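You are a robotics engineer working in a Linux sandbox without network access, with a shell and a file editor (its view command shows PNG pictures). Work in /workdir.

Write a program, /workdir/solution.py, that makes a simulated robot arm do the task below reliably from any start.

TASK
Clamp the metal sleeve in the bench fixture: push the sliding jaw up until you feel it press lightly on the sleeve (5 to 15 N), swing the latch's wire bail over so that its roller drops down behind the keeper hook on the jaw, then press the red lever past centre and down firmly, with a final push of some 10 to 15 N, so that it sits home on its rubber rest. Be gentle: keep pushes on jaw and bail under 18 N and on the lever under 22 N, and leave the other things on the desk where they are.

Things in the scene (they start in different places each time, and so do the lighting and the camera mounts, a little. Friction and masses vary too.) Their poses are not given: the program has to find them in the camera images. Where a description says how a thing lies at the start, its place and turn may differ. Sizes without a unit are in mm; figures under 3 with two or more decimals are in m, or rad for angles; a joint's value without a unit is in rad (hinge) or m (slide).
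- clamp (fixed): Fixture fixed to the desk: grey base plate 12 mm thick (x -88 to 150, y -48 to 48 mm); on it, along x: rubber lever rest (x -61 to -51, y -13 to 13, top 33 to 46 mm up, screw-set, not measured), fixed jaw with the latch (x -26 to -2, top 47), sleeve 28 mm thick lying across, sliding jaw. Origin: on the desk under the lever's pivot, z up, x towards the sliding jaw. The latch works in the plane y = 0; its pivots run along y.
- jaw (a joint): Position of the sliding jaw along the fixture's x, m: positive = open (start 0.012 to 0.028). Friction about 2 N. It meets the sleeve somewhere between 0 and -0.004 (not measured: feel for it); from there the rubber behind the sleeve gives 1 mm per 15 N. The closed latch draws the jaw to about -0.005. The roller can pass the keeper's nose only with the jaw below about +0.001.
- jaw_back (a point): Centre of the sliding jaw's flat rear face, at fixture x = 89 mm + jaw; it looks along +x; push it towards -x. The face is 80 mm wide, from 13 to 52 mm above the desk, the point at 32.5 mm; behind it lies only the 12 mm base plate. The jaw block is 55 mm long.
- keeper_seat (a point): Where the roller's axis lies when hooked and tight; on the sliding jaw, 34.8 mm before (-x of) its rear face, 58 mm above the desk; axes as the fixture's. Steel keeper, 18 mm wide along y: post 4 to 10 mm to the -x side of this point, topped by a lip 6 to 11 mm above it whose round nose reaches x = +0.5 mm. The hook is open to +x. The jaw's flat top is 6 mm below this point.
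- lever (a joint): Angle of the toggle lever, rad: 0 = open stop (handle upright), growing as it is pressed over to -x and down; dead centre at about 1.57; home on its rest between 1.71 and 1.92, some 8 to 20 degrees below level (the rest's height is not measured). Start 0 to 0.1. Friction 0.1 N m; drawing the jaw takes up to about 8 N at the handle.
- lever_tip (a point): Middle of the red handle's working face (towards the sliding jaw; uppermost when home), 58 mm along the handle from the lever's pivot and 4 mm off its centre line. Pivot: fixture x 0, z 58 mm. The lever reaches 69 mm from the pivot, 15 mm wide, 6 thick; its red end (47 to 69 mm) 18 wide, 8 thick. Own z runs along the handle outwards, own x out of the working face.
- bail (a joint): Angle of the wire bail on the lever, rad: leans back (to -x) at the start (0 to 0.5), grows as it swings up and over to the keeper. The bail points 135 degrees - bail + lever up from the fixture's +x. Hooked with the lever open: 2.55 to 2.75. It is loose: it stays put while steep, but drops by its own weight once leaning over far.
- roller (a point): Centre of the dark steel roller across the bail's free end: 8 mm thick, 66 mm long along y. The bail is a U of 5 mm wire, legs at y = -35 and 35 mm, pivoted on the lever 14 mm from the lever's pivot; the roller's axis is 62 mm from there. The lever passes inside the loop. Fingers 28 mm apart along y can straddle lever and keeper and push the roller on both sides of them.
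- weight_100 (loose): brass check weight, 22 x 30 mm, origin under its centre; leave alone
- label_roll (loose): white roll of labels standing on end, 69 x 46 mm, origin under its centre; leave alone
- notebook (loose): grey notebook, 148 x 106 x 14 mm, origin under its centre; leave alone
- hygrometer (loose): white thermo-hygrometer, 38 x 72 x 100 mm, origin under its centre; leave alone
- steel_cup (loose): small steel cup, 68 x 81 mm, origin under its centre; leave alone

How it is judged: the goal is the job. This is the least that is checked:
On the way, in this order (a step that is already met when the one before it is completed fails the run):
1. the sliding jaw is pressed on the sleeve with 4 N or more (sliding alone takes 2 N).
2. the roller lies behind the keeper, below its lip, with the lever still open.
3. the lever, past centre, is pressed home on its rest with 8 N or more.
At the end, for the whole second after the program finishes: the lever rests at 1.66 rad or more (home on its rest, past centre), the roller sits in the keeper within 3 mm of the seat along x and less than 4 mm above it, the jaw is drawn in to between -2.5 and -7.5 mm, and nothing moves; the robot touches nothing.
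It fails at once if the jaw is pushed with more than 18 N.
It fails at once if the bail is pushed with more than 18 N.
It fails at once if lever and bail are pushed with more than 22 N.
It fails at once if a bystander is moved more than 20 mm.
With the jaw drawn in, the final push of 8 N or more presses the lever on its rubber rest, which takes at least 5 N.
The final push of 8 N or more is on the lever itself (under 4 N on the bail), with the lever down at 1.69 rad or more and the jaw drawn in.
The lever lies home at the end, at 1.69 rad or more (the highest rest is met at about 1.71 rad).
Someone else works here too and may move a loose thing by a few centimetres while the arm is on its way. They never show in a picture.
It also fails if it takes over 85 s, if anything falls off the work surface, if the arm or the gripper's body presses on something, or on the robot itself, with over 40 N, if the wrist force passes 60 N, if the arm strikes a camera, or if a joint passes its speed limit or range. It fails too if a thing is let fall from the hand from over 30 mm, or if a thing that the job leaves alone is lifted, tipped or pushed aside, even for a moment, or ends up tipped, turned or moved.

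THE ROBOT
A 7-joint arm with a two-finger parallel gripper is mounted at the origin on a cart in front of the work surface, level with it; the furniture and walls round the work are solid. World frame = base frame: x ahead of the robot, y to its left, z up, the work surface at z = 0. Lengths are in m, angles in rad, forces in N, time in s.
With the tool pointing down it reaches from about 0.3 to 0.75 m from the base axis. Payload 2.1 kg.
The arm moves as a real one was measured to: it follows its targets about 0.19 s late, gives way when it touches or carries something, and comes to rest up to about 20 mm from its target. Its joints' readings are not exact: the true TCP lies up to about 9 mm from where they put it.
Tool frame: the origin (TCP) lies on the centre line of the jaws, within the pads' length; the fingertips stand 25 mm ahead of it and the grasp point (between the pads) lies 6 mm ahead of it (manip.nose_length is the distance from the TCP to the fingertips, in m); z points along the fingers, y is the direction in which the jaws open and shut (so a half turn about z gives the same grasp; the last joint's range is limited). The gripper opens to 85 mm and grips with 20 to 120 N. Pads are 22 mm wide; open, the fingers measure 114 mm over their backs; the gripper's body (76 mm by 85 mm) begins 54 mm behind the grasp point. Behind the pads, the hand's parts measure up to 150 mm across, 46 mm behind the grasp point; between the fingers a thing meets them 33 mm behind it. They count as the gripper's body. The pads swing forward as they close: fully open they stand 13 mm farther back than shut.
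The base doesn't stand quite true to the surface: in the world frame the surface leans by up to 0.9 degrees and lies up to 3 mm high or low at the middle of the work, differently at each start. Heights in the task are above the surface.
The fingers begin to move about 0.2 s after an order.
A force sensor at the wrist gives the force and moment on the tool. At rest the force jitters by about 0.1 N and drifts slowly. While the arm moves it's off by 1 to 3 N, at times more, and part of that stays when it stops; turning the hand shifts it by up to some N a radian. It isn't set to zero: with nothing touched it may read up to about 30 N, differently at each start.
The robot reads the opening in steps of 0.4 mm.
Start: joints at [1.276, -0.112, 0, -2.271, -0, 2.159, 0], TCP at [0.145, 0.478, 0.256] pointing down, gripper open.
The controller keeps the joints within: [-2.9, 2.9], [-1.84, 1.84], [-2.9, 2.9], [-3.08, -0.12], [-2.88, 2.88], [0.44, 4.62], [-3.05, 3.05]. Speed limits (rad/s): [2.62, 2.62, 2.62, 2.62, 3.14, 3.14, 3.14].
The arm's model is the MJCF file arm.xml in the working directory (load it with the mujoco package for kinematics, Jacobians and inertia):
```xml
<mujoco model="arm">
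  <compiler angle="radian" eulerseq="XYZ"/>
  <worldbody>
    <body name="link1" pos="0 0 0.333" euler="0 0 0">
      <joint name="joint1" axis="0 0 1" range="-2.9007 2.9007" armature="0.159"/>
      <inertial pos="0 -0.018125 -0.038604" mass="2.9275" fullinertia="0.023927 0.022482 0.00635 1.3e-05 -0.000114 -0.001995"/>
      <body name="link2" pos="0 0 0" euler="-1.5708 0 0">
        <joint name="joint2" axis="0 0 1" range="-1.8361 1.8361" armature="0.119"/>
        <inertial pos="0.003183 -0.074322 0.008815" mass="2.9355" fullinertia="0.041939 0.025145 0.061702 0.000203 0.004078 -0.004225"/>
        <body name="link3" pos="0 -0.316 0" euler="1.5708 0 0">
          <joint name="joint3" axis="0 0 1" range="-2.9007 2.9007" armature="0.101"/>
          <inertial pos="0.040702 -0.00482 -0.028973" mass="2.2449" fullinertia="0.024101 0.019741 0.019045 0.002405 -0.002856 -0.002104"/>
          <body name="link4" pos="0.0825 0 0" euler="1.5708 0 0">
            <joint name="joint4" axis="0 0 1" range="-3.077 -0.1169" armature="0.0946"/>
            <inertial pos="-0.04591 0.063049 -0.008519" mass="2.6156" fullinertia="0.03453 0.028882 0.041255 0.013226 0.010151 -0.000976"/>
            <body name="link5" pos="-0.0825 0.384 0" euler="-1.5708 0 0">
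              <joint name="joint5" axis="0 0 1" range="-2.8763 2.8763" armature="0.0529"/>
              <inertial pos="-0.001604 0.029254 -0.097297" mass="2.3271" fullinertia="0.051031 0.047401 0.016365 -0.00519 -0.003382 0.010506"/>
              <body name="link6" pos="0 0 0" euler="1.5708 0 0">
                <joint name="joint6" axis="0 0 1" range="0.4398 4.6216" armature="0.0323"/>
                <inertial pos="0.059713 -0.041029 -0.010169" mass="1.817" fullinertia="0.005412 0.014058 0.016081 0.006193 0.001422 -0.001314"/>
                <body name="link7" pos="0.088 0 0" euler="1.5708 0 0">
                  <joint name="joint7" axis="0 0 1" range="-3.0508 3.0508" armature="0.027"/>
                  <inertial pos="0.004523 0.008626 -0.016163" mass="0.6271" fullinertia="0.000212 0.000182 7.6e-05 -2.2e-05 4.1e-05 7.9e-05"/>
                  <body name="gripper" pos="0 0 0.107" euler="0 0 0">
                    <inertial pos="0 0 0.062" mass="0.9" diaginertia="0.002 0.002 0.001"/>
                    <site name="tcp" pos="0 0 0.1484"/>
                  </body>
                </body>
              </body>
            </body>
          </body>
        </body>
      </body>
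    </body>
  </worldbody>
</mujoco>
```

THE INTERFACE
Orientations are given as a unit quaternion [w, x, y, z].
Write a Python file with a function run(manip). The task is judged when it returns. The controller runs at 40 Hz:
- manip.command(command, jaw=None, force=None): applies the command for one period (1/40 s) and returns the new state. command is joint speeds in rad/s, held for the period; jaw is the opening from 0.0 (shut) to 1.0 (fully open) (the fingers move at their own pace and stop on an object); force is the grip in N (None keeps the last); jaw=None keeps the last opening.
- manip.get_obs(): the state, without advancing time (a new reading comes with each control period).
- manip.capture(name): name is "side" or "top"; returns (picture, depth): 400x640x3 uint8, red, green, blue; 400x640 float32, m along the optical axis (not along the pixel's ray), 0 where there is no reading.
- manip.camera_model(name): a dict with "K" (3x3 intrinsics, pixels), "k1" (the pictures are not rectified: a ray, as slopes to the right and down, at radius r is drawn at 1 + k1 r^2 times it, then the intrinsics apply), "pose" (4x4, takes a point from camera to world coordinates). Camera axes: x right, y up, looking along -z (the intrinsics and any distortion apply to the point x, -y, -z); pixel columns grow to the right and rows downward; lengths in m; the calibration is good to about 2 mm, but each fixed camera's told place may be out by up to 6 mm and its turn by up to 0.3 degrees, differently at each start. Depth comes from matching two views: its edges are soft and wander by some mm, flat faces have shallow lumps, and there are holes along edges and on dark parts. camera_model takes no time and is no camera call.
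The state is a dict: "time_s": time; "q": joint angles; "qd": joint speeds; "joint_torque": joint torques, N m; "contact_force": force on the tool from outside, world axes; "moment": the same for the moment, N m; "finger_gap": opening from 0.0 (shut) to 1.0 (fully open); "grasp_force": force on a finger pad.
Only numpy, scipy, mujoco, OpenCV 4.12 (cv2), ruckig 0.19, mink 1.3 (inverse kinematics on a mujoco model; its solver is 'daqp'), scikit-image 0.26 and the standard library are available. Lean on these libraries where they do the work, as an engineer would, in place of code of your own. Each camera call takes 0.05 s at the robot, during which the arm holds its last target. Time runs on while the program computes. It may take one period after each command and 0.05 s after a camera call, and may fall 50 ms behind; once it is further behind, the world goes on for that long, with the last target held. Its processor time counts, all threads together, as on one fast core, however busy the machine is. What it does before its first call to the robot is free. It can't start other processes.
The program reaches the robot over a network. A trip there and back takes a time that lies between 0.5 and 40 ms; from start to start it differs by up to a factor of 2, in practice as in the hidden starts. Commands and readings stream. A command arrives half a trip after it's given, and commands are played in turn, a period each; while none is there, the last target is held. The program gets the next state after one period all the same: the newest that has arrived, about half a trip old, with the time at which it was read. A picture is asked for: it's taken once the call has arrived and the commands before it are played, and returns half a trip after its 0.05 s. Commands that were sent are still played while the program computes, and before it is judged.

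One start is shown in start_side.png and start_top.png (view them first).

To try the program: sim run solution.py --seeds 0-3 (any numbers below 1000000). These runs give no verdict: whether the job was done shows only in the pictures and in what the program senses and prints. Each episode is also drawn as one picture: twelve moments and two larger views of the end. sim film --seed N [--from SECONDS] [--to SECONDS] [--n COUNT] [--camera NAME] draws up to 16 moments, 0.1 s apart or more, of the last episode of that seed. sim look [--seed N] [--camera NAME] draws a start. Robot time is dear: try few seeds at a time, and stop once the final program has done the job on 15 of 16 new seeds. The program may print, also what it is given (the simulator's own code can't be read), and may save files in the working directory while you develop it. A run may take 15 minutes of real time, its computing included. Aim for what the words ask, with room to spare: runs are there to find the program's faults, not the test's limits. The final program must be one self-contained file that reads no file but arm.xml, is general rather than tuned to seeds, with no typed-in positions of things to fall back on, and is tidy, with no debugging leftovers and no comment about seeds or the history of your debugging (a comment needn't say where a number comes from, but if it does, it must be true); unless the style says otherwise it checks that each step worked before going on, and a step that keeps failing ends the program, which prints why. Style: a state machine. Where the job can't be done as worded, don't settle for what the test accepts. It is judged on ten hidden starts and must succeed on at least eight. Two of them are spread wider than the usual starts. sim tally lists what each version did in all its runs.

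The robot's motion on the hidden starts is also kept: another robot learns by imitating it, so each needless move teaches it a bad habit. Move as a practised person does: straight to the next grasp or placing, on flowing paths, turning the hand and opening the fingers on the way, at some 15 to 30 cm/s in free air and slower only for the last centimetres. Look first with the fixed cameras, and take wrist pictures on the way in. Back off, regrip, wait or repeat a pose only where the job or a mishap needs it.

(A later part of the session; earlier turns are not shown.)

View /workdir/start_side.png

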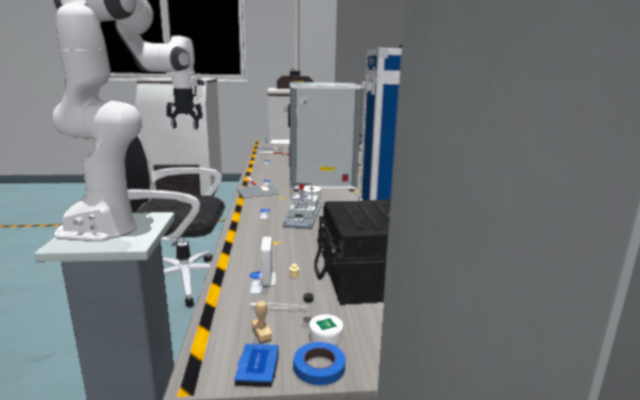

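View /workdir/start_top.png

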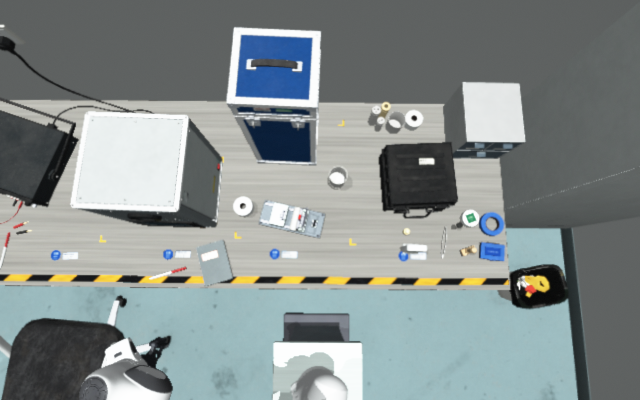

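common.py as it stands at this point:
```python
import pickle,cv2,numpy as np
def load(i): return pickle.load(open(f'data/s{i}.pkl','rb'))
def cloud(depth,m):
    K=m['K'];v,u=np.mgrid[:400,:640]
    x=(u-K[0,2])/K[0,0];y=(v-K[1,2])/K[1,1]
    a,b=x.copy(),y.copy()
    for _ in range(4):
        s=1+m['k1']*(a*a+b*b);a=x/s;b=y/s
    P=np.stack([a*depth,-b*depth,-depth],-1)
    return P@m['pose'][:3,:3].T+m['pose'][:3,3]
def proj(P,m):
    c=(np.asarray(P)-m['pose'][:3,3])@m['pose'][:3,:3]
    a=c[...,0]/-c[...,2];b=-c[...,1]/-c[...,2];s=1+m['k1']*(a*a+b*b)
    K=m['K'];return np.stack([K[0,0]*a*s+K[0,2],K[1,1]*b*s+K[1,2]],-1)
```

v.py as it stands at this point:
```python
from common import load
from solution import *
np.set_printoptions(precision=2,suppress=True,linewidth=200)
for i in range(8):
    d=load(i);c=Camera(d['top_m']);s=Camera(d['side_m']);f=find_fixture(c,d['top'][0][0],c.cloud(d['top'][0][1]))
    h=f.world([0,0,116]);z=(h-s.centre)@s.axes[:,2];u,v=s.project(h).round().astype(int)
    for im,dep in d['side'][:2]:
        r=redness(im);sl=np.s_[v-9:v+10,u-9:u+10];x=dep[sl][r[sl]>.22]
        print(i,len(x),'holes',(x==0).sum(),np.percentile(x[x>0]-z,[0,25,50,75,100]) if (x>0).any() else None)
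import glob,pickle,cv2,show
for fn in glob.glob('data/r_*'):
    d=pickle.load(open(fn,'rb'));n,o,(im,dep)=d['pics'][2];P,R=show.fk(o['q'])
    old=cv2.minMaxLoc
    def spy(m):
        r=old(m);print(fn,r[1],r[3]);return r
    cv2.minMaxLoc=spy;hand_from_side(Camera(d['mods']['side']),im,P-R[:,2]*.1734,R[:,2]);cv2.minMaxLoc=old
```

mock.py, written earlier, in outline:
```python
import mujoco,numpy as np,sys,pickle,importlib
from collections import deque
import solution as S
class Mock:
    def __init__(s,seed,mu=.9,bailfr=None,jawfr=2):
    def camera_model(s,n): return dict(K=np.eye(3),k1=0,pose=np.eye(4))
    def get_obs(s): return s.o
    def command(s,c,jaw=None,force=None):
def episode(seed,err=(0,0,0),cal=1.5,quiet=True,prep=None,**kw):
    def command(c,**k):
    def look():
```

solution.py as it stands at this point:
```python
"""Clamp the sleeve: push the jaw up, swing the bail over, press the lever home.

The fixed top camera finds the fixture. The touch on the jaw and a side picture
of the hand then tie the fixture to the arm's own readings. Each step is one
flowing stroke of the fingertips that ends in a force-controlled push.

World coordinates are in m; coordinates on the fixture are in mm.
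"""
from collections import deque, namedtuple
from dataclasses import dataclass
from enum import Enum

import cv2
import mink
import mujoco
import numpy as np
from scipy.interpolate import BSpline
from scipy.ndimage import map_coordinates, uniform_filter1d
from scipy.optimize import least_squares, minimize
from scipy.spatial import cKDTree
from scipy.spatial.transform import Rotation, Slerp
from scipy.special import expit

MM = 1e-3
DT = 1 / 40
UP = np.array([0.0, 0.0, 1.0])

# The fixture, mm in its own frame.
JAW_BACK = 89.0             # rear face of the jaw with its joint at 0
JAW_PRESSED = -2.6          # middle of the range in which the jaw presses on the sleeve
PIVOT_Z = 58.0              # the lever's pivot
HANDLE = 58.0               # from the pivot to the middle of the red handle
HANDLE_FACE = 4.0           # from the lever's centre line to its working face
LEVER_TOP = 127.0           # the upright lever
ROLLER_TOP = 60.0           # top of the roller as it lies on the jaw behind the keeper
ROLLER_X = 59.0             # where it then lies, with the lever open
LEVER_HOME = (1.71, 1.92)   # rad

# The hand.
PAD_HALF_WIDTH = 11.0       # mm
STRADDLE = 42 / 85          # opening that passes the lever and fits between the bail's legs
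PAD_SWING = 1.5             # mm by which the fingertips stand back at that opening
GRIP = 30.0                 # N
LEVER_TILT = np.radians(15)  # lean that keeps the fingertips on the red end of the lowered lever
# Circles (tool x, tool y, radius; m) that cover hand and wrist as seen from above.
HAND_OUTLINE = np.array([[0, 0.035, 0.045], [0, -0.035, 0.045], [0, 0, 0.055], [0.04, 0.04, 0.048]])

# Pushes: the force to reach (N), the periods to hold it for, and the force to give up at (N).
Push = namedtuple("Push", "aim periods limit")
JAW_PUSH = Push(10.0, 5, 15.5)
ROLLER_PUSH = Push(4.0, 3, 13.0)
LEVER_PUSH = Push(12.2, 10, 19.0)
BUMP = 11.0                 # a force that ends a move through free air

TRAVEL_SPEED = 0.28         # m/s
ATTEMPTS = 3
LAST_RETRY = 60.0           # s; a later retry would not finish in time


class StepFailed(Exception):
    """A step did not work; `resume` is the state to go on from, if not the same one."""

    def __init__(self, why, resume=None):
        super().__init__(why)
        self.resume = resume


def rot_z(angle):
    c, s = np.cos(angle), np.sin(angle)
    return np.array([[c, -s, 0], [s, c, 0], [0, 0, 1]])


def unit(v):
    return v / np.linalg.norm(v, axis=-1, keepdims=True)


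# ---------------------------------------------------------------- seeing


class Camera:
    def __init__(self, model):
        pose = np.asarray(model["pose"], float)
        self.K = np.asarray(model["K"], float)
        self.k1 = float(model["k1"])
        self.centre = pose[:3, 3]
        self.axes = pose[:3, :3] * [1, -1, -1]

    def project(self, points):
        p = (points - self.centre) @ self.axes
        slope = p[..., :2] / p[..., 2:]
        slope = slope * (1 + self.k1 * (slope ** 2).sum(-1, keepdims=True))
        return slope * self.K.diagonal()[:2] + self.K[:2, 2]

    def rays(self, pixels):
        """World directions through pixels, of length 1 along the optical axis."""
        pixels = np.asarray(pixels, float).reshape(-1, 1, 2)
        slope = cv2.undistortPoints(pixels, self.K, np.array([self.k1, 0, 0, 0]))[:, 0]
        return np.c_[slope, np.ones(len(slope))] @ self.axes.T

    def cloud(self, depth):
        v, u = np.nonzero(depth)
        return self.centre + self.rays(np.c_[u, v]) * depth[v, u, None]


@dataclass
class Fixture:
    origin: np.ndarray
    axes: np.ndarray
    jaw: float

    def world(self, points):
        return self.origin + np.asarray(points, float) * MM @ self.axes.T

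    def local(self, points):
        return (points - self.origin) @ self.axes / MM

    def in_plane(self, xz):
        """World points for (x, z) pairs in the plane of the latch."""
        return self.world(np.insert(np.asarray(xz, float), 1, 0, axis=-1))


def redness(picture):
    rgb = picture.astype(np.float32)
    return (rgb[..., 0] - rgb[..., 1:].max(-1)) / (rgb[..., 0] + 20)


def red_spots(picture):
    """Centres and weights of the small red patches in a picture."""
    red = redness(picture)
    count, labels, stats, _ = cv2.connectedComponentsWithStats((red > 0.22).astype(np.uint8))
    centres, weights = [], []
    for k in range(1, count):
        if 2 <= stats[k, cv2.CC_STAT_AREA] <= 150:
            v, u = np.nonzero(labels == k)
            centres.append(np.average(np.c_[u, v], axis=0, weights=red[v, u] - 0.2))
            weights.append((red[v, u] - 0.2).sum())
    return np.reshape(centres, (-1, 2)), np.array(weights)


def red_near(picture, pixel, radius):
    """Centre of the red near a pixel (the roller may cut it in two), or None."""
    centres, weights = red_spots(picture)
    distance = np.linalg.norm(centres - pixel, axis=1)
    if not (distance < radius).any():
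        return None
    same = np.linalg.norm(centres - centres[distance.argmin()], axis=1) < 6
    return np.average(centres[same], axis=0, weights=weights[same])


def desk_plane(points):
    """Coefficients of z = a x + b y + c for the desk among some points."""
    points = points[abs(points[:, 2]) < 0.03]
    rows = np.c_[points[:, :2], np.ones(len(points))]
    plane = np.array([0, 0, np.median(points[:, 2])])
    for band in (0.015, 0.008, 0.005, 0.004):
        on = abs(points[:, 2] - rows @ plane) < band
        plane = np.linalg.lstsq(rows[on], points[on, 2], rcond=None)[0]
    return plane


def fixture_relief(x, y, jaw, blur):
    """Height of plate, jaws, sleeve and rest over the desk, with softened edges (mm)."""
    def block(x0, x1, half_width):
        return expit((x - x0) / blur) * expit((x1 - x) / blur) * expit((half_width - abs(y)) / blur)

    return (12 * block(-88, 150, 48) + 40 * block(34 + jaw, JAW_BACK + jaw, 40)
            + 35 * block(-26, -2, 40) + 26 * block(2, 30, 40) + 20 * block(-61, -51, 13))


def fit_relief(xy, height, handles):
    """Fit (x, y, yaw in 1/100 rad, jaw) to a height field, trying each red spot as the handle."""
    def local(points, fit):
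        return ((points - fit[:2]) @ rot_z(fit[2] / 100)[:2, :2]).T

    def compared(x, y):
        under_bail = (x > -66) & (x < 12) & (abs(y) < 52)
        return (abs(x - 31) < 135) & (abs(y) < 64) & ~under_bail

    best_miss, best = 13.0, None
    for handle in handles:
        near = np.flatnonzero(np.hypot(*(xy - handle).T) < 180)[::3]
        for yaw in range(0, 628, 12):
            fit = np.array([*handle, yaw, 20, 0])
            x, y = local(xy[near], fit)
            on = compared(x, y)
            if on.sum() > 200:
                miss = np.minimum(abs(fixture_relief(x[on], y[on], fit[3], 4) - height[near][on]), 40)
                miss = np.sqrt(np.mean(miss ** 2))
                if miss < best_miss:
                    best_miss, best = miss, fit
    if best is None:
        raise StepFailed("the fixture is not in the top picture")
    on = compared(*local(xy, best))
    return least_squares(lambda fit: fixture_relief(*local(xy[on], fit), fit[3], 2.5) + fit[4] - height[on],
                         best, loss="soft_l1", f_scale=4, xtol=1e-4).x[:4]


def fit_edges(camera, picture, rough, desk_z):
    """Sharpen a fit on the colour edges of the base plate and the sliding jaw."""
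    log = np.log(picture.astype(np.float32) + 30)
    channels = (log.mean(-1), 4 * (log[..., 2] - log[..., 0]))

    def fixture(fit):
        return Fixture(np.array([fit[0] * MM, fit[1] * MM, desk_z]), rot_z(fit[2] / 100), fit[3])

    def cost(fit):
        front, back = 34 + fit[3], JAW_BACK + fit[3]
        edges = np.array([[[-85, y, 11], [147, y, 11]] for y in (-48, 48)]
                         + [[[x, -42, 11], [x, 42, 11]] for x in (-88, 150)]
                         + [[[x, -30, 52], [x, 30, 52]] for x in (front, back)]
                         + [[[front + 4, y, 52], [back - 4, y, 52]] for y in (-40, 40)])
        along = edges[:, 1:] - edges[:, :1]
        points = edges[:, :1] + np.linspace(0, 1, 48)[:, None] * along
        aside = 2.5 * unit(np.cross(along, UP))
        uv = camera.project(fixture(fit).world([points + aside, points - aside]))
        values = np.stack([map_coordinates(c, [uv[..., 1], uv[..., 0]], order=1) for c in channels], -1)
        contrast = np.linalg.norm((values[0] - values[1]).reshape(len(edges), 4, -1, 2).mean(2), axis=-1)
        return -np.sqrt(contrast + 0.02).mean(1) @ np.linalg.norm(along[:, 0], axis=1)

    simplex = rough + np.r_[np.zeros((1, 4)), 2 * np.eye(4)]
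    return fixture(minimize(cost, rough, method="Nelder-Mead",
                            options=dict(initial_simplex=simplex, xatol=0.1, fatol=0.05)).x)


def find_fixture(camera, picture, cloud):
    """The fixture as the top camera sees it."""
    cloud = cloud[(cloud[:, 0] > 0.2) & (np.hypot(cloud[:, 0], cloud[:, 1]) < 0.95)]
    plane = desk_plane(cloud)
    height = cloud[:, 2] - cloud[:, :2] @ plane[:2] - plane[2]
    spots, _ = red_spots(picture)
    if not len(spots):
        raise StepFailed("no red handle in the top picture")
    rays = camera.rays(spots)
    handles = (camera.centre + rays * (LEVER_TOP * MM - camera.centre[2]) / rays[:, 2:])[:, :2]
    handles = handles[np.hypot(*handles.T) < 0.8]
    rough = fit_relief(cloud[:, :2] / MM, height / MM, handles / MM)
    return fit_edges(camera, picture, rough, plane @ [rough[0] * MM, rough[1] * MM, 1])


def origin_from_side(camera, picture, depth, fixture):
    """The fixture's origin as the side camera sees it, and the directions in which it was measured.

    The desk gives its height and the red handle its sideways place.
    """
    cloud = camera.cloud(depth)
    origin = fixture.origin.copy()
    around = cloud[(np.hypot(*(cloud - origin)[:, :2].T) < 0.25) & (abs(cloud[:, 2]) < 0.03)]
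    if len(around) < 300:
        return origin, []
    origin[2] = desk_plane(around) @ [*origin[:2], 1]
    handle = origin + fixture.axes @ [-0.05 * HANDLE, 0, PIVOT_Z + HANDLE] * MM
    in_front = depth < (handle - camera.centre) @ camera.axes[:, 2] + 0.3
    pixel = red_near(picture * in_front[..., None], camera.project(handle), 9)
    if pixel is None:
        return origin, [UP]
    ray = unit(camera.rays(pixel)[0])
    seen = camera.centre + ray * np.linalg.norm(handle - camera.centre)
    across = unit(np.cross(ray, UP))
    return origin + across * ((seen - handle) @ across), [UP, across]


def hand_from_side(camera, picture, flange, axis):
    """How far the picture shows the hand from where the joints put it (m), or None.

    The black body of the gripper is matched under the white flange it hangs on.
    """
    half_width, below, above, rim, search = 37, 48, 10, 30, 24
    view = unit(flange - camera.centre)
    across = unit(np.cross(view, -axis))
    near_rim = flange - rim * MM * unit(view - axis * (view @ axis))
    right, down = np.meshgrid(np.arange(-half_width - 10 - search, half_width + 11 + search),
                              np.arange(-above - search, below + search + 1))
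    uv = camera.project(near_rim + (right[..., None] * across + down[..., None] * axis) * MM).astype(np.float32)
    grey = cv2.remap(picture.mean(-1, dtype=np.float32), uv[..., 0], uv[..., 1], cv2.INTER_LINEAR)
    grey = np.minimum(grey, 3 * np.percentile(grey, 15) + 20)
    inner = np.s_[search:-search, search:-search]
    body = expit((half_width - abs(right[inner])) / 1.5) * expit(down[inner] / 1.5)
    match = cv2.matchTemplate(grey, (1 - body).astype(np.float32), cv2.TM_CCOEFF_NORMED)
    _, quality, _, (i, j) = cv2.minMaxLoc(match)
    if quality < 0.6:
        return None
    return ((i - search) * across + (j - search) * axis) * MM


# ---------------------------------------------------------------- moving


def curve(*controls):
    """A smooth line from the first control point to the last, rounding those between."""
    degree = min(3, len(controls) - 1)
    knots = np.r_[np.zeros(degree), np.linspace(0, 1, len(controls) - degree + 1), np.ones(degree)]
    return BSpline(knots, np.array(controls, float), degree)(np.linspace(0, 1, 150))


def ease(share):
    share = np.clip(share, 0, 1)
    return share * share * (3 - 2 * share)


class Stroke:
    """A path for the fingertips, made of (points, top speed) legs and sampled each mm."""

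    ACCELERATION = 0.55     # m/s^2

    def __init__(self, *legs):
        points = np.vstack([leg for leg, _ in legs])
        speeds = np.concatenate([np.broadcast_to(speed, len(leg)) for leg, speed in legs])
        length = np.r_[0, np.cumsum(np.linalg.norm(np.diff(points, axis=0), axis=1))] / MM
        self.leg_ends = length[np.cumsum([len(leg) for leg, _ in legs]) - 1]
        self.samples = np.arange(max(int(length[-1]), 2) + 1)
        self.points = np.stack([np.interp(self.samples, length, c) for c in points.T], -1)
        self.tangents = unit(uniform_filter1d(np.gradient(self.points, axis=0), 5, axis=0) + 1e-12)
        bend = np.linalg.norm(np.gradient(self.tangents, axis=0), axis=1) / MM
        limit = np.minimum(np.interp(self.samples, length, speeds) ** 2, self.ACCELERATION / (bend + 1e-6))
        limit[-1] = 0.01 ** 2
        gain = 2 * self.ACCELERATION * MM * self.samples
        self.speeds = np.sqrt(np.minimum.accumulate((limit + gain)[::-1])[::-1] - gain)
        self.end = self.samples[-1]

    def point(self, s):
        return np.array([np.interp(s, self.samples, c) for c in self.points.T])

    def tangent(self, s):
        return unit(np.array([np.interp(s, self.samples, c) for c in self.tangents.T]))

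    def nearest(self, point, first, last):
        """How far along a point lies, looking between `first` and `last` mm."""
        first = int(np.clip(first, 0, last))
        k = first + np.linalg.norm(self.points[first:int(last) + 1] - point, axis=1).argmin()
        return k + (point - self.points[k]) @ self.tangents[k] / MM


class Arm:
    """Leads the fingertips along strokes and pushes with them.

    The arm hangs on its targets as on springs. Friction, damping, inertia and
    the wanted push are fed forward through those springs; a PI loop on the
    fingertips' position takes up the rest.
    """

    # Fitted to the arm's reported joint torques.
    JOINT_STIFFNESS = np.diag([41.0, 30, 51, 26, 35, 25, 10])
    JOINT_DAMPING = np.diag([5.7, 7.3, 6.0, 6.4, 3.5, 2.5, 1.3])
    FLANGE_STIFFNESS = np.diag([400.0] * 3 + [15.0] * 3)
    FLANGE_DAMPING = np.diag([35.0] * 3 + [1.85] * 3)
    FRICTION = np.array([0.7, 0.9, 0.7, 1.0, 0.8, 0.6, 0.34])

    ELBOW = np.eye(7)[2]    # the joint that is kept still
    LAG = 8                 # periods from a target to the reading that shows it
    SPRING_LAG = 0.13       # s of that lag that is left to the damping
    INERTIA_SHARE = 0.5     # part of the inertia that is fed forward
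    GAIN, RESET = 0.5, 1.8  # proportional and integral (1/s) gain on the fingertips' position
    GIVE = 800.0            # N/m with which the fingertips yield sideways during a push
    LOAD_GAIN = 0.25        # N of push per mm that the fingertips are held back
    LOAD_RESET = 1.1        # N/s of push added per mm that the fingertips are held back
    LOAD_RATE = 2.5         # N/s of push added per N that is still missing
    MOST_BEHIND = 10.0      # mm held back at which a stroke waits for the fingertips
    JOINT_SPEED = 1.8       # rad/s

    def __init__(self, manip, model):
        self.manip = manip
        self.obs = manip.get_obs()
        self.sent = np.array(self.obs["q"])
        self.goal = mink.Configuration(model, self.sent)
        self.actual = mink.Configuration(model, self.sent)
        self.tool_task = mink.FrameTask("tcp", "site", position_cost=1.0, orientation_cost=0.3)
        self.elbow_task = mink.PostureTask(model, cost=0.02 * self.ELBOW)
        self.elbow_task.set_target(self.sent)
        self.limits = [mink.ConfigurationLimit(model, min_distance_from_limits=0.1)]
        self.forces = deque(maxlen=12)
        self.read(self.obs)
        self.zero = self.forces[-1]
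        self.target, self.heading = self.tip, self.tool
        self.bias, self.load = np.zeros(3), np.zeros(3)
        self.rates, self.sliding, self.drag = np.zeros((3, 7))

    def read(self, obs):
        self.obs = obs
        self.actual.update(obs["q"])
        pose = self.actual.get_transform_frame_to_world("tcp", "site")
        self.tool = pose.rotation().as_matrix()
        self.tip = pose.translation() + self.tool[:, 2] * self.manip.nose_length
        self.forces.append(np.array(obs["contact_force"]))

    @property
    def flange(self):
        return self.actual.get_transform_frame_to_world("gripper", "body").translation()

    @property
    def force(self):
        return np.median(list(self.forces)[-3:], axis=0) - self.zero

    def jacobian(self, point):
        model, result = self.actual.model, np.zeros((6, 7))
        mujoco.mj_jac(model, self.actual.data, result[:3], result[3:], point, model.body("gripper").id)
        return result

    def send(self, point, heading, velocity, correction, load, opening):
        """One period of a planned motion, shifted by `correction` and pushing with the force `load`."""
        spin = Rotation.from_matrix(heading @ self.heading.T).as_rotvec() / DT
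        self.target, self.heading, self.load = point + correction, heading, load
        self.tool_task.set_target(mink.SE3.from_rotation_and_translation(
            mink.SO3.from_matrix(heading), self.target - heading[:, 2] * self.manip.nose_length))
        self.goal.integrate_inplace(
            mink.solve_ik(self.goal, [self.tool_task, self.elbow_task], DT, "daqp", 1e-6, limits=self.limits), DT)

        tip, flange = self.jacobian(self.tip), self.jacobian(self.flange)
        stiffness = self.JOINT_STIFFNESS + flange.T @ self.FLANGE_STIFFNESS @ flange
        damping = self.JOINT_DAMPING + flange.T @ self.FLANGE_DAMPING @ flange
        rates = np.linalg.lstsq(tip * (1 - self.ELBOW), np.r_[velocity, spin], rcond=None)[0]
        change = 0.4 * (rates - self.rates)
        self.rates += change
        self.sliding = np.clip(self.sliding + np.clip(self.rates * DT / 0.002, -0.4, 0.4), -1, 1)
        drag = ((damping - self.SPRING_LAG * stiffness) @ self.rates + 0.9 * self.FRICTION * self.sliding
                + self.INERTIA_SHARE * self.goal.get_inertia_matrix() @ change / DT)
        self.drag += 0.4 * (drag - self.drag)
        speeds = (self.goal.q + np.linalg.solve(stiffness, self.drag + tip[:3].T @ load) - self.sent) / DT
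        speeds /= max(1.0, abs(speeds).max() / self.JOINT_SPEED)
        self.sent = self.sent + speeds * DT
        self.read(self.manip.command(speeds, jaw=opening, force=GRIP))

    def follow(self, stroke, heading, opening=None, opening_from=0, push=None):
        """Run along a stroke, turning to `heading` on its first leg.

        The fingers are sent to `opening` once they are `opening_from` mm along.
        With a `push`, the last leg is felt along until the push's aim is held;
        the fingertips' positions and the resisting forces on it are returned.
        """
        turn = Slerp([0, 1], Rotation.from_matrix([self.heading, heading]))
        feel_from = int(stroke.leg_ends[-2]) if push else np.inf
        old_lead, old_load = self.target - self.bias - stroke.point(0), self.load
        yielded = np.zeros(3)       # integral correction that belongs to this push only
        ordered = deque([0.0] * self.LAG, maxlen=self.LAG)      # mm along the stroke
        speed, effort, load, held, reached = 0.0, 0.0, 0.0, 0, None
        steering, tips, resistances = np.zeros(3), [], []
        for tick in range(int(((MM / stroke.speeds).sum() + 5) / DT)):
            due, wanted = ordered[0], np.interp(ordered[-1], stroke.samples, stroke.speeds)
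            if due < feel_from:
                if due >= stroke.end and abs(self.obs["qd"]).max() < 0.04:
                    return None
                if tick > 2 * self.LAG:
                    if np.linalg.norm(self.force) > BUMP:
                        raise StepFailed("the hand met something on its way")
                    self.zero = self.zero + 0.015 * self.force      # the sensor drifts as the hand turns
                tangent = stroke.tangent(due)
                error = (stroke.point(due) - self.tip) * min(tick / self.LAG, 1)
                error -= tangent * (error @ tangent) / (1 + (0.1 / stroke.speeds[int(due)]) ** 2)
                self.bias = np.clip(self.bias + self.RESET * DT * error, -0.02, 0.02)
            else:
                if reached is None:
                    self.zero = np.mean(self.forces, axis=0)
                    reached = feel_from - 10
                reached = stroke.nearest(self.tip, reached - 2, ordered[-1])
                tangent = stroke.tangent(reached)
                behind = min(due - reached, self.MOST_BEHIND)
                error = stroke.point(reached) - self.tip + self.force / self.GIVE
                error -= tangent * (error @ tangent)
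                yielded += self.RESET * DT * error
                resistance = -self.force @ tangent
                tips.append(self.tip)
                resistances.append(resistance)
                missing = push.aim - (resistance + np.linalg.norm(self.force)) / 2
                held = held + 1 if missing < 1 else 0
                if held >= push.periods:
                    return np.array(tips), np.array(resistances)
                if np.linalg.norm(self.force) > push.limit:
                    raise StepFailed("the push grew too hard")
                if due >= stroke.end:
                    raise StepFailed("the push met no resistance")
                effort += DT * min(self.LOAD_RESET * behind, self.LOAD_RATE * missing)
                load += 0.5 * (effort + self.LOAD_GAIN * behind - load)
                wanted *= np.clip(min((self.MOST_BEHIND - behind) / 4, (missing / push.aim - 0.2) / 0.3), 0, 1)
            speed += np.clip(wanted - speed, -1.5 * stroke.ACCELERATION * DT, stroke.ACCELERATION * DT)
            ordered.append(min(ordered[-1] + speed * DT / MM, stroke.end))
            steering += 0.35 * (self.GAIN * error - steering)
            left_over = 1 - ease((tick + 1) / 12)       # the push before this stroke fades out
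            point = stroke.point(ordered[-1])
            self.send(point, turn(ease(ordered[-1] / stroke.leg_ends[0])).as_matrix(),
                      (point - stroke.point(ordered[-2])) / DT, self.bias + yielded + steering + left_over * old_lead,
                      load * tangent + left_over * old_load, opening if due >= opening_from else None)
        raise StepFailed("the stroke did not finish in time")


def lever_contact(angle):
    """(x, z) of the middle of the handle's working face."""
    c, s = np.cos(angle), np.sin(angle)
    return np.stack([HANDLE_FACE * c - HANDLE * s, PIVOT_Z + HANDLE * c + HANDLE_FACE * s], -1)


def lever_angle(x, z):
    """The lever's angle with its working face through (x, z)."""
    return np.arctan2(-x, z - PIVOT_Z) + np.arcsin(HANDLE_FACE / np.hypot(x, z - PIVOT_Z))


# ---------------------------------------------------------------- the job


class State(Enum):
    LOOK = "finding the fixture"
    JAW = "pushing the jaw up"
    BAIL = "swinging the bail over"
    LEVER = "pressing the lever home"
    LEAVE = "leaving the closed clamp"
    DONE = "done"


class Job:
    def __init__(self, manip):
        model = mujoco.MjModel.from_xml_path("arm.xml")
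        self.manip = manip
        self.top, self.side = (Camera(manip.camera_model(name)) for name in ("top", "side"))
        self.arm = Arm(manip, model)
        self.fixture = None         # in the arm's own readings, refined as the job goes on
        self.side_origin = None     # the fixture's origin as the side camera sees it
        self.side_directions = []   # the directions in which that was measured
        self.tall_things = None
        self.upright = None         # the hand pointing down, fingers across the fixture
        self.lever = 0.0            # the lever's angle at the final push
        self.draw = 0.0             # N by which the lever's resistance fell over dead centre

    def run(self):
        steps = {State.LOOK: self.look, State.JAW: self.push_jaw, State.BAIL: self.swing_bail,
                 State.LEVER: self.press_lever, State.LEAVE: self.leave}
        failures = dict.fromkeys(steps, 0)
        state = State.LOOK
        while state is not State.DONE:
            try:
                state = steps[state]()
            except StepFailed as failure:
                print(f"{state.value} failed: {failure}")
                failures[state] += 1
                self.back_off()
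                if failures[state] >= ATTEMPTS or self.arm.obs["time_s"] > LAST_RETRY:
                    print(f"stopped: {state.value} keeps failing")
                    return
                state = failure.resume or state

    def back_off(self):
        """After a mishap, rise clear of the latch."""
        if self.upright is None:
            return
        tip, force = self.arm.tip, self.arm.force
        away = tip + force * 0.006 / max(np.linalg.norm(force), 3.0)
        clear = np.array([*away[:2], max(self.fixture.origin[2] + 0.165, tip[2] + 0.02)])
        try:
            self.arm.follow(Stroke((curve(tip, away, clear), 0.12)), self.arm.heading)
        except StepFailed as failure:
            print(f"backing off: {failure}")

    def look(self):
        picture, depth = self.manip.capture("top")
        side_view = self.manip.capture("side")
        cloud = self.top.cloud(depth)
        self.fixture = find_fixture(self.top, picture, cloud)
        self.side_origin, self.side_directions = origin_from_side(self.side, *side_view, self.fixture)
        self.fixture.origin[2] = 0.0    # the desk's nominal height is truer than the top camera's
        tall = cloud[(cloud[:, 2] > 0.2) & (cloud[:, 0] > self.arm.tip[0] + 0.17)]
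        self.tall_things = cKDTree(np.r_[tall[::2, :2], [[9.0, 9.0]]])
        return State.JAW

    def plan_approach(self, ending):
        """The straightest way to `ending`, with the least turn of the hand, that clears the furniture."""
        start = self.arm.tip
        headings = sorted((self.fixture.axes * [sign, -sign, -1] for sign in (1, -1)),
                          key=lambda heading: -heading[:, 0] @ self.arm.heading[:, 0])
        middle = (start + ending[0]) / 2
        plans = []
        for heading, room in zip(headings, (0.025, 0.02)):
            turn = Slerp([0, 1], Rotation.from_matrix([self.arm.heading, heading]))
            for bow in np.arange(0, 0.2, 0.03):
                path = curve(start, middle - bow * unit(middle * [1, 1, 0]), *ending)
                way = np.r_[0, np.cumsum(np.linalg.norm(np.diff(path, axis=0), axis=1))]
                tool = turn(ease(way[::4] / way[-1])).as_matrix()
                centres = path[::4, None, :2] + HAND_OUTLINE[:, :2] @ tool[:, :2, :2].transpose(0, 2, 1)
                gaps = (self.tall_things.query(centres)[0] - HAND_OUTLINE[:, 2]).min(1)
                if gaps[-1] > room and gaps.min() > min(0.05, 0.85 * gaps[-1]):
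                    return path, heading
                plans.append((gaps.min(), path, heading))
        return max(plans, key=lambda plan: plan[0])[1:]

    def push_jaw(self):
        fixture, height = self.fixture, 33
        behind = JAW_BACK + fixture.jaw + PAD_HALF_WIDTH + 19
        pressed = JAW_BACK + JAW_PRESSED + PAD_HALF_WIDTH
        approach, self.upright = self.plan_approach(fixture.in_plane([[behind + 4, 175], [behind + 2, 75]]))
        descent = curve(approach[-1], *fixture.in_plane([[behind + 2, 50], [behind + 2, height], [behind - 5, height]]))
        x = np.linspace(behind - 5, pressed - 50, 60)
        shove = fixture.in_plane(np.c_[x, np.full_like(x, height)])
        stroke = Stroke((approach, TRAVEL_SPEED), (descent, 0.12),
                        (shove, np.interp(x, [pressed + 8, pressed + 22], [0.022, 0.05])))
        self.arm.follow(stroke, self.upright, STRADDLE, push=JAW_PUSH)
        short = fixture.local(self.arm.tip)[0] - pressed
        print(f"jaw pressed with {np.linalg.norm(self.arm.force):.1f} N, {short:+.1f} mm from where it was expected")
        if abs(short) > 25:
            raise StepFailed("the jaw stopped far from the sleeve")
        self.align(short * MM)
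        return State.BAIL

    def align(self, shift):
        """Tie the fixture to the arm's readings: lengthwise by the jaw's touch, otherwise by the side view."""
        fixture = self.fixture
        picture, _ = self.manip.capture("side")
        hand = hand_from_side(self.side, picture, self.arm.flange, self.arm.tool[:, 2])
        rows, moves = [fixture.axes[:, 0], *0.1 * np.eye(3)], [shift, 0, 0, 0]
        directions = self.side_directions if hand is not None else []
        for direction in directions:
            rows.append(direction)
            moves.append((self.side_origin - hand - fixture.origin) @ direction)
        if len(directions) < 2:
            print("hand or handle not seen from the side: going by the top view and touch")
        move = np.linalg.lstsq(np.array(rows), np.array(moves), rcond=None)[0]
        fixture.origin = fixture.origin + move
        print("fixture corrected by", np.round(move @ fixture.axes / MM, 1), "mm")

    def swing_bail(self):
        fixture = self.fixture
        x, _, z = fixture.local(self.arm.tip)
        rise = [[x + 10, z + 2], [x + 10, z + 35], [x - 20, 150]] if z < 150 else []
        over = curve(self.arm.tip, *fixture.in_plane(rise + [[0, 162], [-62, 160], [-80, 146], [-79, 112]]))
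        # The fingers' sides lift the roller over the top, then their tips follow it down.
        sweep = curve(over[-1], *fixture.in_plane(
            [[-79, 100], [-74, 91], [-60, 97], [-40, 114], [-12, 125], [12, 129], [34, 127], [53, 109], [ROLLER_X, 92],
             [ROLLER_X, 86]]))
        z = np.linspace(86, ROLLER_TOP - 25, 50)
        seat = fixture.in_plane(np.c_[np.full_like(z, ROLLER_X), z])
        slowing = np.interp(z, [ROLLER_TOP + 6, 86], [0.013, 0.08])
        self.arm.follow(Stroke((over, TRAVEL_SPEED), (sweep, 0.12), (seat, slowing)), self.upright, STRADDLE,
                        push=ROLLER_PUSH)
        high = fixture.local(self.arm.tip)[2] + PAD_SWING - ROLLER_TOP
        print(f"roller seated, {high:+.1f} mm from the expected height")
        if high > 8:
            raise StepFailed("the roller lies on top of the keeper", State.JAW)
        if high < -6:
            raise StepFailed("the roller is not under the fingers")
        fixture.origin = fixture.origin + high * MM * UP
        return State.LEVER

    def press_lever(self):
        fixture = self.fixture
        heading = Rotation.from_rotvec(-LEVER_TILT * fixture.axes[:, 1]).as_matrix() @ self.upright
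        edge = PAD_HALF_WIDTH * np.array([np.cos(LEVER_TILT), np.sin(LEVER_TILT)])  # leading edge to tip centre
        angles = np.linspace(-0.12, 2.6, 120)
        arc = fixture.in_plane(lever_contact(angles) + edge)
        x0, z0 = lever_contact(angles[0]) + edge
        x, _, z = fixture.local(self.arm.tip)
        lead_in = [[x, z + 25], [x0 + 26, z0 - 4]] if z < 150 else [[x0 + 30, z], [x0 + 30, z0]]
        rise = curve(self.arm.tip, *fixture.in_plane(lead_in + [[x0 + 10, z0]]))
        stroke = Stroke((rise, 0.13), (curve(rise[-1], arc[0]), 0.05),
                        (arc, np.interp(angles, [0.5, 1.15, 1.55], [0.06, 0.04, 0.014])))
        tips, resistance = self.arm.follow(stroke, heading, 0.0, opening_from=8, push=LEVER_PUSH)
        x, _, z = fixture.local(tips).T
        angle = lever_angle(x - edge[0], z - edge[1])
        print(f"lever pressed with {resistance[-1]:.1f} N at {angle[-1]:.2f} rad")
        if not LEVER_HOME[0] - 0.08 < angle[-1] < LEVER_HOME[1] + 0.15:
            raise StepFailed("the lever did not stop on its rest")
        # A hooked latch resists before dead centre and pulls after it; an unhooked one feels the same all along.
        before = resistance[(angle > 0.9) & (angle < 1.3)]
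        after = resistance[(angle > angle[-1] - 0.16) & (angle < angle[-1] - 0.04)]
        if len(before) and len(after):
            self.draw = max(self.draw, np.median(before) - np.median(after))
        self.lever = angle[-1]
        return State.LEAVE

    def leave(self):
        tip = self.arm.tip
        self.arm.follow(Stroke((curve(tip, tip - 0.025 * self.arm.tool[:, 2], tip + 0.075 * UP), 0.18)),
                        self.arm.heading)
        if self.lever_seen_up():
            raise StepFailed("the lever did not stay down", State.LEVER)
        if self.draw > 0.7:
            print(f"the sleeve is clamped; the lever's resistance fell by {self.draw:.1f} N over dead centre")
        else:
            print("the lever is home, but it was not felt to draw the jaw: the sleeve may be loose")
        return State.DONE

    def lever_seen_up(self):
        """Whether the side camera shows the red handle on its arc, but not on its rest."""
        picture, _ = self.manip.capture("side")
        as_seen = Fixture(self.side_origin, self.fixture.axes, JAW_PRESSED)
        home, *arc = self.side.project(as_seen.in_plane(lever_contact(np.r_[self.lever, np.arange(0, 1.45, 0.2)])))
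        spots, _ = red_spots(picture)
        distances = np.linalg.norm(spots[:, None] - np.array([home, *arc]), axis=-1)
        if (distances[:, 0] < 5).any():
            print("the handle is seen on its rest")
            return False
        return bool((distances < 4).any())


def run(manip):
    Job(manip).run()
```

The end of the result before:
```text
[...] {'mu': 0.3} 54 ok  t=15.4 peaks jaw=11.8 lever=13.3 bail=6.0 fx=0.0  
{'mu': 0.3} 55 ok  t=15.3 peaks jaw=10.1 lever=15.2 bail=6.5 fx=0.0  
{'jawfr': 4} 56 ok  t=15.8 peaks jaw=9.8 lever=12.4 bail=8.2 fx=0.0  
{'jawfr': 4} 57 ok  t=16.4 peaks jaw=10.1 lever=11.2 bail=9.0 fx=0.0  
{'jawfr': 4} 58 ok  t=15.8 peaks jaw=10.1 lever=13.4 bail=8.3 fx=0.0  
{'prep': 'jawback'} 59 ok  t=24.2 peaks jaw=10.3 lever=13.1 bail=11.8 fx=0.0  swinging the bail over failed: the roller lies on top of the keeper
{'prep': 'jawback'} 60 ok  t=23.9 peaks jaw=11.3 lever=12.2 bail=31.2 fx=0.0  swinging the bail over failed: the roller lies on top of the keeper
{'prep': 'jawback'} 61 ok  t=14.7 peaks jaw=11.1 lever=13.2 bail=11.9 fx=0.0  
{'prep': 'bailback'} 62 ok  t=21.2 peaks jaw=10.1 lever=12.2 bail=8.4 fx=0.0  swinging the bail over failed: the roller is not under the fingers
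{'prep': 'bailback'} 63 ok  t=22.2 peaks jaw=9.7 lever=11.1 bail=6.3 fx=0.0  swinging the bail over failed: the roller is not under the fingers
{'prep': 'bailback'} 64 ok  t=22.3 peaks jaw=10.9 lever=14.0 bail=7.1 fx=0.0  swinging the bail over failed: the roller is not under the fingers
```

```bash
cd /workdir; export OMP_NUM_THREADS=1 OPENBLAS_NUM_THREADS=1; python mock.py 0 4 > before.txt; python - <<'E'
s=open('solution.py').read()
def rep(a,b):
    global s
    assert s.count(a)==1,a
    s=s.replace(a,b)
a=s.index("    GIVE = ");b=s.index("    JOINT_SPEED =");s=s[:a]+s[b:]
rep("class Arm:",'''class Pressing:
    """The force loop on a stroke's last leg: keeps the pace until the push's aim is reached."""

    GIVE = 800.0            # N/m with which the fingertips yield sideways
    GAIN = 0.25             # N of load per mm that the fingertips are held back
    RESET = 1.1             # N/s of load added per mm that they are held back
    RATE = 2.5              # N/s of load added per N that is still missing
    MOST_BEHIND = 10.0      # mm held back at which the stroke waits for the fingertips

    def __init__(self, stroke, push, start):
        self.stroke, self.push = stroke, push
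        self.reached = start - 10
        self.effort, self.load, self.held = 0.0, 0.0, 0
        self.tips, self.resistances = [], []

    @property
    def done(self):
        return self.held >= self.push.periods

    def update(self, tip, force, due, ordered):
        """Returns the sideways error, the force to push with and the share of the speed to go on at."""
        stroke, aim = self.stroke, self.push.aim
        if np.linalg.norm(force) > self.push.limit:
            raise StepFailed("the push grew too hard")
        if due >= stroke.end:
            raise StepFailed("the push met no resistance")
        self.reached = stroke.nearest(tip, self.reached - 2, ordered)
        tangent = stroke.tangent(self.reached)
        self.tips.append(tip)
        self.resistances.append(-force @ tangent)
        missing = aim - (self.resistances[-1] + np.linalg.norm(force)) / 2
        self.held = self.held + 1 if missing < 1 else 0
        behind = min(due - self.reached, self.MOST_BEHIND)
        self.effort += DT * min(self.RESET * behind, self.RATE * missing)
        self.load += 0.5 * (self.effort + self.GAIN * behind - self.load)
        error = stroke.point(self.reached) - tip + force / self.GIVE
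        pace = np.clip(min((self.MOST_BEHIND - behind) / 4, (missing / aim - 0.2) / 0.3), 0, 1)
        return error - tangent * (error @ tangent), self.load * tangent, pace


class Arm:''')
a=s.index("    def follow(");b=s.index("            speed += np.clip(wanted")
s=s[:a]+'''    def watch_for_bump(self):
        if np.linalg.norm(self.force) > BUMP:
            raise StepFailed("the hand met something on its way")
        self.zero = self.zero + 0.015 * self.force      # the sensor drifts as the hand turns

    def tracking_error(self, stroke, due):
        """From the fingertips to where they are due. At speed, being early or late counts less."""
        error, tangent = stroke.point(due) - self.tip, stroke.tangent(due)
        return error - tangent * (error @ tangent) / (1 + (0.1 / stroke.speeds[int(due)]) ** 2)

    def follow(self, stroke, heading, opening=None, opening_from=0, push=None):
        """Run along a stroke, turning to `heading` on its first leg.

        The fingers are sent to `opening` once they are `opening_from` mm along.
        With a `push`, the last leg is felt along until the push's aim is held;
        the fingertips' positions and the resisting forces on it are returned.
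        """
        turn = Slerp([0, 1], Rotation.from_matrix([self.heading, heading]))
        feel_from = int(stroke.leg_ends[-2]) if push else np.inf
        old_lead, old_load = self.target - self.bias - stroke.point(0), self.load
        ordered = deque([0.0] * self.LAG, maxlen=self.LAG)      # mm along the stroke
        steering, yielded = np.zeros((2, 3))    # proportional correction; integral one of this push only
        speed, pressing = 0.0, None
        for tick in range(int(((MM / stroke.speeds).sum() + 5) / DT)):
            due = ordered[0]
            if due < feel_from:
                if due >= stroke.end and abs(self.obs["qd"]).max() < 0.04:
                    return None
                if tick > 2 * self.LAG:
                    self.watch_for_bump()
                error, load, pace = self.tracking_error(stroke, due) * min(tick / self.LAG, 1), np.zeros(3), 1.0
                self.bias = np.clip(self.bias + self.RESET * DT * error, -0.02, 0.02)
            else:
                if pressing is None:
                    self.zero = np.mean(self.forces, axis=0)
                    pressing = Pressing(stroke, push, feel_from)
                error, load, pace = pressing.update(self.tip, self.force, due, ordered[-1])
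                if pressing.done:
                    return np.array(pressing.tips), np.array(pressing.resistances)
                yielded += self.RESET * DT * error
            wanted = pace * np.interp(ordered[-1], stroke.samples, stroke.speeds)
'''+s[b:]
rep("load * tangent + left_over","load + left_over")
rep("np.r_[tall[::2, :2], [[9.0, 9.0]]]","tall[::2, :2]")
rep('''            [[-79, 100], [-74, 91], [-60, 97], [-40, 114], [-12, 125], [12, 129], [34, 127], [53, 109], [ROLLER_X, 92],
             [ROLLER_X, 86]]))''','''            [[-79, 100], [-74, 91], [-60, 97], [-40, 114], [-12, 125], [12, 129], [34, 127],
             [53, 109], [ROLLER_X, 92], [ROLLER_X, 86]]))''')
rep('''        rows, moves = [''','''        # Least squares, with a weak pull towards no move in the directions that were not measured.
        rows, moves = [''')
rep("gain = 2 * self.ACC","gain = 2 * self.ACC");rep('''        gain = 2 * self.ACCELERATION * MM * self.samples
''','''        gain = 2 * self.ACCELERATION * MM * self.samples    # brake in time for every limit ahead
''')
rep("[[x0 + 30, z], [x0 + 30, z0]]","[[x0 + 30, z], [x0 + 30, z0]]")
rep('''        lead_in = [[x, z + 25]''','''        # Up from the roller, or down from above after backing off.
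        lead_in = [[x, z + 25]''')
open('solution.py','w').write(s)
E
python mock.py 0 4 | diff - before.txt && echo same
cat > v.py <<'E'
from common import load
from solution import *
d=load(7)
class M:
    nose_length=.025
    def get_obs(s): return d['obs']
    def camera_model(s,n): return d[n+'_m']
    def capture(s,n): return d[n][0]
j=Job(M());j.look();print(j.side_directions,cKDTree(np.zeros((0,2))).query([[0,0]]))
for x,y in[(.564,.122),(.6,.14),(.64,.17),(.55,.18),(.66,0),(.44,.17)]:
  for yaw in(55,75,95,120):
    f=j.fixture=Fixture(np.array([x,y,0]),rot_z(np.radians(yaw)),25)
    p,h=j.plan_approach(f.in_plane([[148,175],[146,75]]))
    g=j.tall_things.query(p[:,:2])[0]
    print(x,y,yaw,'flip',h[:,0]@f.axes[:,0]<0,'len %.2f'%np.linalg.norm(np.diff(p,axis=0),axis=1).sum(),'axis gap min %.3f end %.3f'%(g.min(),g[-1]))
E
python v.py
```

```text
same
[array([0., 0., 1.]), array([ 0.9995022 , -0.03154921,  0.        ])] (array([inf]), array([0]))
0.564 0.122 55 flip False len 0.62 axis gap min 0.128 end 0.131
0.564 0.122 75 flip False len 0.58 axis gap min 0.112 end 0.112
0.564 0.122 95 flip True len 0.51 axis gap min 0.109 end 0.110
0.564 0.122 120 flip False len 0.47 axis gap min 0.147 end 0.148
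0.6 0.14 55 flip False len 0.64 axis gap min 0.108 end 0.113
0.6 0.14 75 flip True len 0.59 axis gap min 0.090 end 0.091
0.6 0.14 95 flip True len 0.55 axis gap min 0.090 end 0.092
0.6 0.14 120 flip True len 0.49 axis gap min 0.116 end 0.116
0.64 0.17 55 flip False len 0.67 axis gap min 0.081 end 0.082
0.64 0.17 75 flip True len 0.62 axis gap min 0.063 end 0.064
0.64 0.17 95 flip True len 0.58 axis gap min 0.058 end 0.058
0.64 0.17 120 flip True len 0.54 axis gap min 0.079 end 0.079
0.55 0.18 55 flip False len 0.59 axis gap min 0.073 end 0.073
0.55 0.18 75 flip True len 0.54 axis gap min 0.057 end 0.058
0.55 0.18 95 flip True len 0.50 axis gap min 0.058 end 0.058
0.55 0.18 120 flip True len 0.43 axis gap min 0.111 end 0.111
0.66 0 55 flip True len 0.75 axis gap min 0.063 end 0.063
0.66 0 75 flip True len 0.69 axis gap min 0.108 end 0.108
0.66 0 95 flip False len 0.64 axis gap min 0.158 end 0.158
0.66 0 120 flip False len 0.61 axis gap min 0.182 end 0.218
0.44 0.17 55 flip False len 0.49 axis gap min 0.096 end 0.096
0.44 0.17 75 flip True len 0.43 axis gap min 0.108 end 0.108
0.44 0.17 95 flip False len 0.38 axis gap min 0.147 end 0.147
0.44 0.17 120 flip False len 0.35 axis gap min 0.210 end 0.210
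```

```bash
cd /workdir; export OMP_NUM_THREADS=1 OPENBLAS_NUM_THREADS=1; python - <<'E'
s=open('solution.py').read()
def rep(a,b):
    global s
    assert s.count(a)==1,a
    s=s.replace(a,b)
rep("Rotation, Slerp","Rotation");rep("JOINT_SPEED = 1.8 ","JOINT_SPEED = 2.0 ")
rep('''    def watch_for_bump(''','''    def turn(self, heading, point):
        """The hand's heading by share of the way to `point`, turning the way that the last joint has room for."""
        start = self.heading
        turn = Rotation.from_matrix(heading @ start.T).as_rotvec()
        swing = np.arctan2(point[1], point[0]) - np.arctan2(self.tip[1], self.tip[0])
        if abs(turn[2]) > np.pi / 2 and abs(self.sent[6] + swing - turn[2]) > np.pi:
            turn = turn - 2 * np.pi * unit(turn)
        return lambda share: Rotation.from_rotvec(np.multiply.outer(ease(share), turn)).as_matrix() @ start

    def watch_for_bump(''')
rep("turn = Slerp([0, 1], Rotation.from_matrix([self.heading, heading]))","turn = self.turn(heading, stroke.points[-1])")
rep("turn(ease(ordered[-1] / stroke.leg_ends[0])).as_matrix()","turn(ordered[-1] / stroke.leg_ends[0])")
rep("turn = Slerp([0, 1], Rotation.from_matrix([self.arm.heading, heading]))","turn = self.arm.turn(heading, ending[-1])")
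rep("turn(ease(way[::4] / way[-1])).as_matrix()","turn(way[::4] / way[-1])")
open('solution.py','w').write(s)
E
python v.py | grep -c True; python mock.py 0 4
cat > flip.py <<'E'
import mock,solution as S,pickle,numpy as np
from multiprocessing import Pool
S.sorted=lambda h,key: sorted(h,key=key)[::-1]
def one(s):
    o=mock.episode(s);d=pickle.load(open(f'data/m{s}.pkl','rb'));q=np.array([l[0]['q'] for l in d['log']]);v=np.array([l[0]['qd'] for l in d['log']])
    return o[:70]+o[o.index('jerk')+9:]+f" yaw {np.degrees(np.arctan2(d['axes'][1,0],d['axes'][0,0])):.0f} q7 {q[:,6].min():.2f} {q[:,6].max():.2f} v {abs(v).max():.2f}"
if __name__=='__main__': print('\n'.join(Pool(4).map(one,range(100,112))))
E
python flip.py
cat solution.py tail.py > dev.py; (cat dev.py; echo '_sorted=sorted
sorted=lambda h,key: _sorted(h,key=key)[::-1]') > devflip.py;  sim run dev.py --seeds 7; sim run devflip.py --seeds 5
```

```text
15
0 ok  t=15.4 peaks jaw=10.4 lever=15.6 bail=6.3 fx=0.0 ymax=3.5 yrms=1.1 v jaw/roll/rest=21/12/22 Fend=[-4.9  6.1 13.5] jerk=0.22 
1 ok  t=15.2 peaks jaw=11.3 lever=12.1 bail=7.4 fx=0.0 ymax=2.4 yrms=0.8 v jaw/roll/rest=21/14/10 Fend=[-1.9  1.6 11.8] jerk=0.17 
2 ok  t=15.0 peaks jaw=10.6 lever=14.1 bail=7.7 fx=0.0 ymax=4.6 yrms=1.4 v jaw/roll/rest=23/18/14 Fend=[-4.   7.1 11.1] jerk=0.28 
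3 ok  t=15.2 peaks jaw=11.4 lever=11.7 bail=8.5 fx=0.0 ymax=3.0 yrms=0.8 v jaw/roll/rest=19/13/13 Fend=[-1.2  2.2 11.4] jerk=0.18 
100 ok  t=15.5 peaks jaw=11.5 lever=15.4 bail=6.5 fx=0.0 ymax=3.4 yrms  yaw 63 q7 -0.02 2.33 v 1.72
101 ok  t=15.0 peaks jaw=9.9 lever=14.5 bail=8.1 fx=0.0 ymax=4.0 yrms=  yaw 95 q7 -0.03 1.71 v 1.36
102 ok  t=14.6 peaks jaw=11.6 lever=13.8 bail=7.7 fx=0.0 ymax=2.6 yrms  yaw 78 q7 -0.01 2.13 v 1.89
103 ok  t=15.6 peaks jaw=10.0 lever=12.0 bail=7.1 fx=0.0 ymax=2.1 yrms  yaw 112 q7 -0.02 1.41 v 1.25
104 ok  t=15.0 peaks jaw=10.0 lever=14.2 bail=5.2 fx=0.0 ymax=3.2 yrms  yaw 68 q7 -0.02 2.27 v 1.70
105 ok  t=15.2 peaks jaw=10.2 lever=12.8 bail=5.9 fx=0.0 ymax=2.8 yrms  yaw 90 q7 -0.02 2.02 v 1.79
106 ok  t=16.1 peaks jaw=10.7 lever=11.4 bail=6.5 fx=0.0 ymax=4.8 yrms  yaw 88 q7 -0.03 1.71 v 1.24
107 ok  t=15.2 peaks jaw=11.3 lever=14.3 bail=9.2 fx=0.0 ymax=3.5 yrms  yaw 104 q7 -0.03 1.63 v 1.43
108 ok  t=16.4 peaks jaw=10.1 lever=12.4 bail=6.3 fx=0.0 ymax=5.3 yrms  yaw 81 q7 -0.03 2.07 v 1.63
109 ok  t=16.3 peaks jaw=10.0 lever=12.1 bail=6.4 fx=0.0 ymax=4.7 yrms  yaw 80 q7 -0.02 2.17 v 1.86
110 ok  t=15.4 peaks jaw=9.9 lever=14.4 bail=5.6 fx=0.0 ymax=3.6 yrms=  yaw 90 q7 -0.03 1.87 v 1.48
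111 ok  t=15.1 peaks jaw=10.7 lever=13.6 bail=9.9 fx=0.0 ymax=2.4 yrms  yaw 99 q7 -0.02 1.61 v 1.39
seed 7: ran (17.31 s, 0.32 s of it while the program computed)
  peaks (forces smoothed over 0.04 s; joint_speed as a share of its limit): {'wrist_N': 14.77, 'joint_speed': 0.31}
  printed:
    jaw pressed with 10.2 N, -3.0 mm from where it was expected
    fixture corrected by [-2.9 -0.9  1.2] mm
    roller seated, +5.3 mm from the expected height
    lever pressed with 13.9 N at 1.90 rad
    the handle is seen on its rest
    the sleeve is clamped; the lever's resistance fell by 3.8 N over dead centre
    data/r_56_12.pkl yaw 77.0
seed 7 drawn, picture: /workdir/pics/film_14_7.png
1 run
seed 5: ran (18.08 s, 0.25 s of it while the program computed)
  peaks (forces smoothed over 0.04 s; joint_speed as a share of its limit): {'wrist_N': 12.9, 'joint_speed': 0.49}
  printed:
    jaw pressed with 10.2 N, -4.9 mm from where it was expected
    fixture corrected by [-4.9 -6.7  6. ] mm
    roller seated, -2.4 mm from the expected height
    lever pressed with 12.1 N at 1.83 rad
    the handle is seen on its rest
    the sleeve is clamped; the lever's resistance fell by 2.2 N over dead centre
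    data/r_60_2.pkl yaw 80.0
seed 5 drawn, picture: /workdir/pics/film_15_5.png
1 run
```

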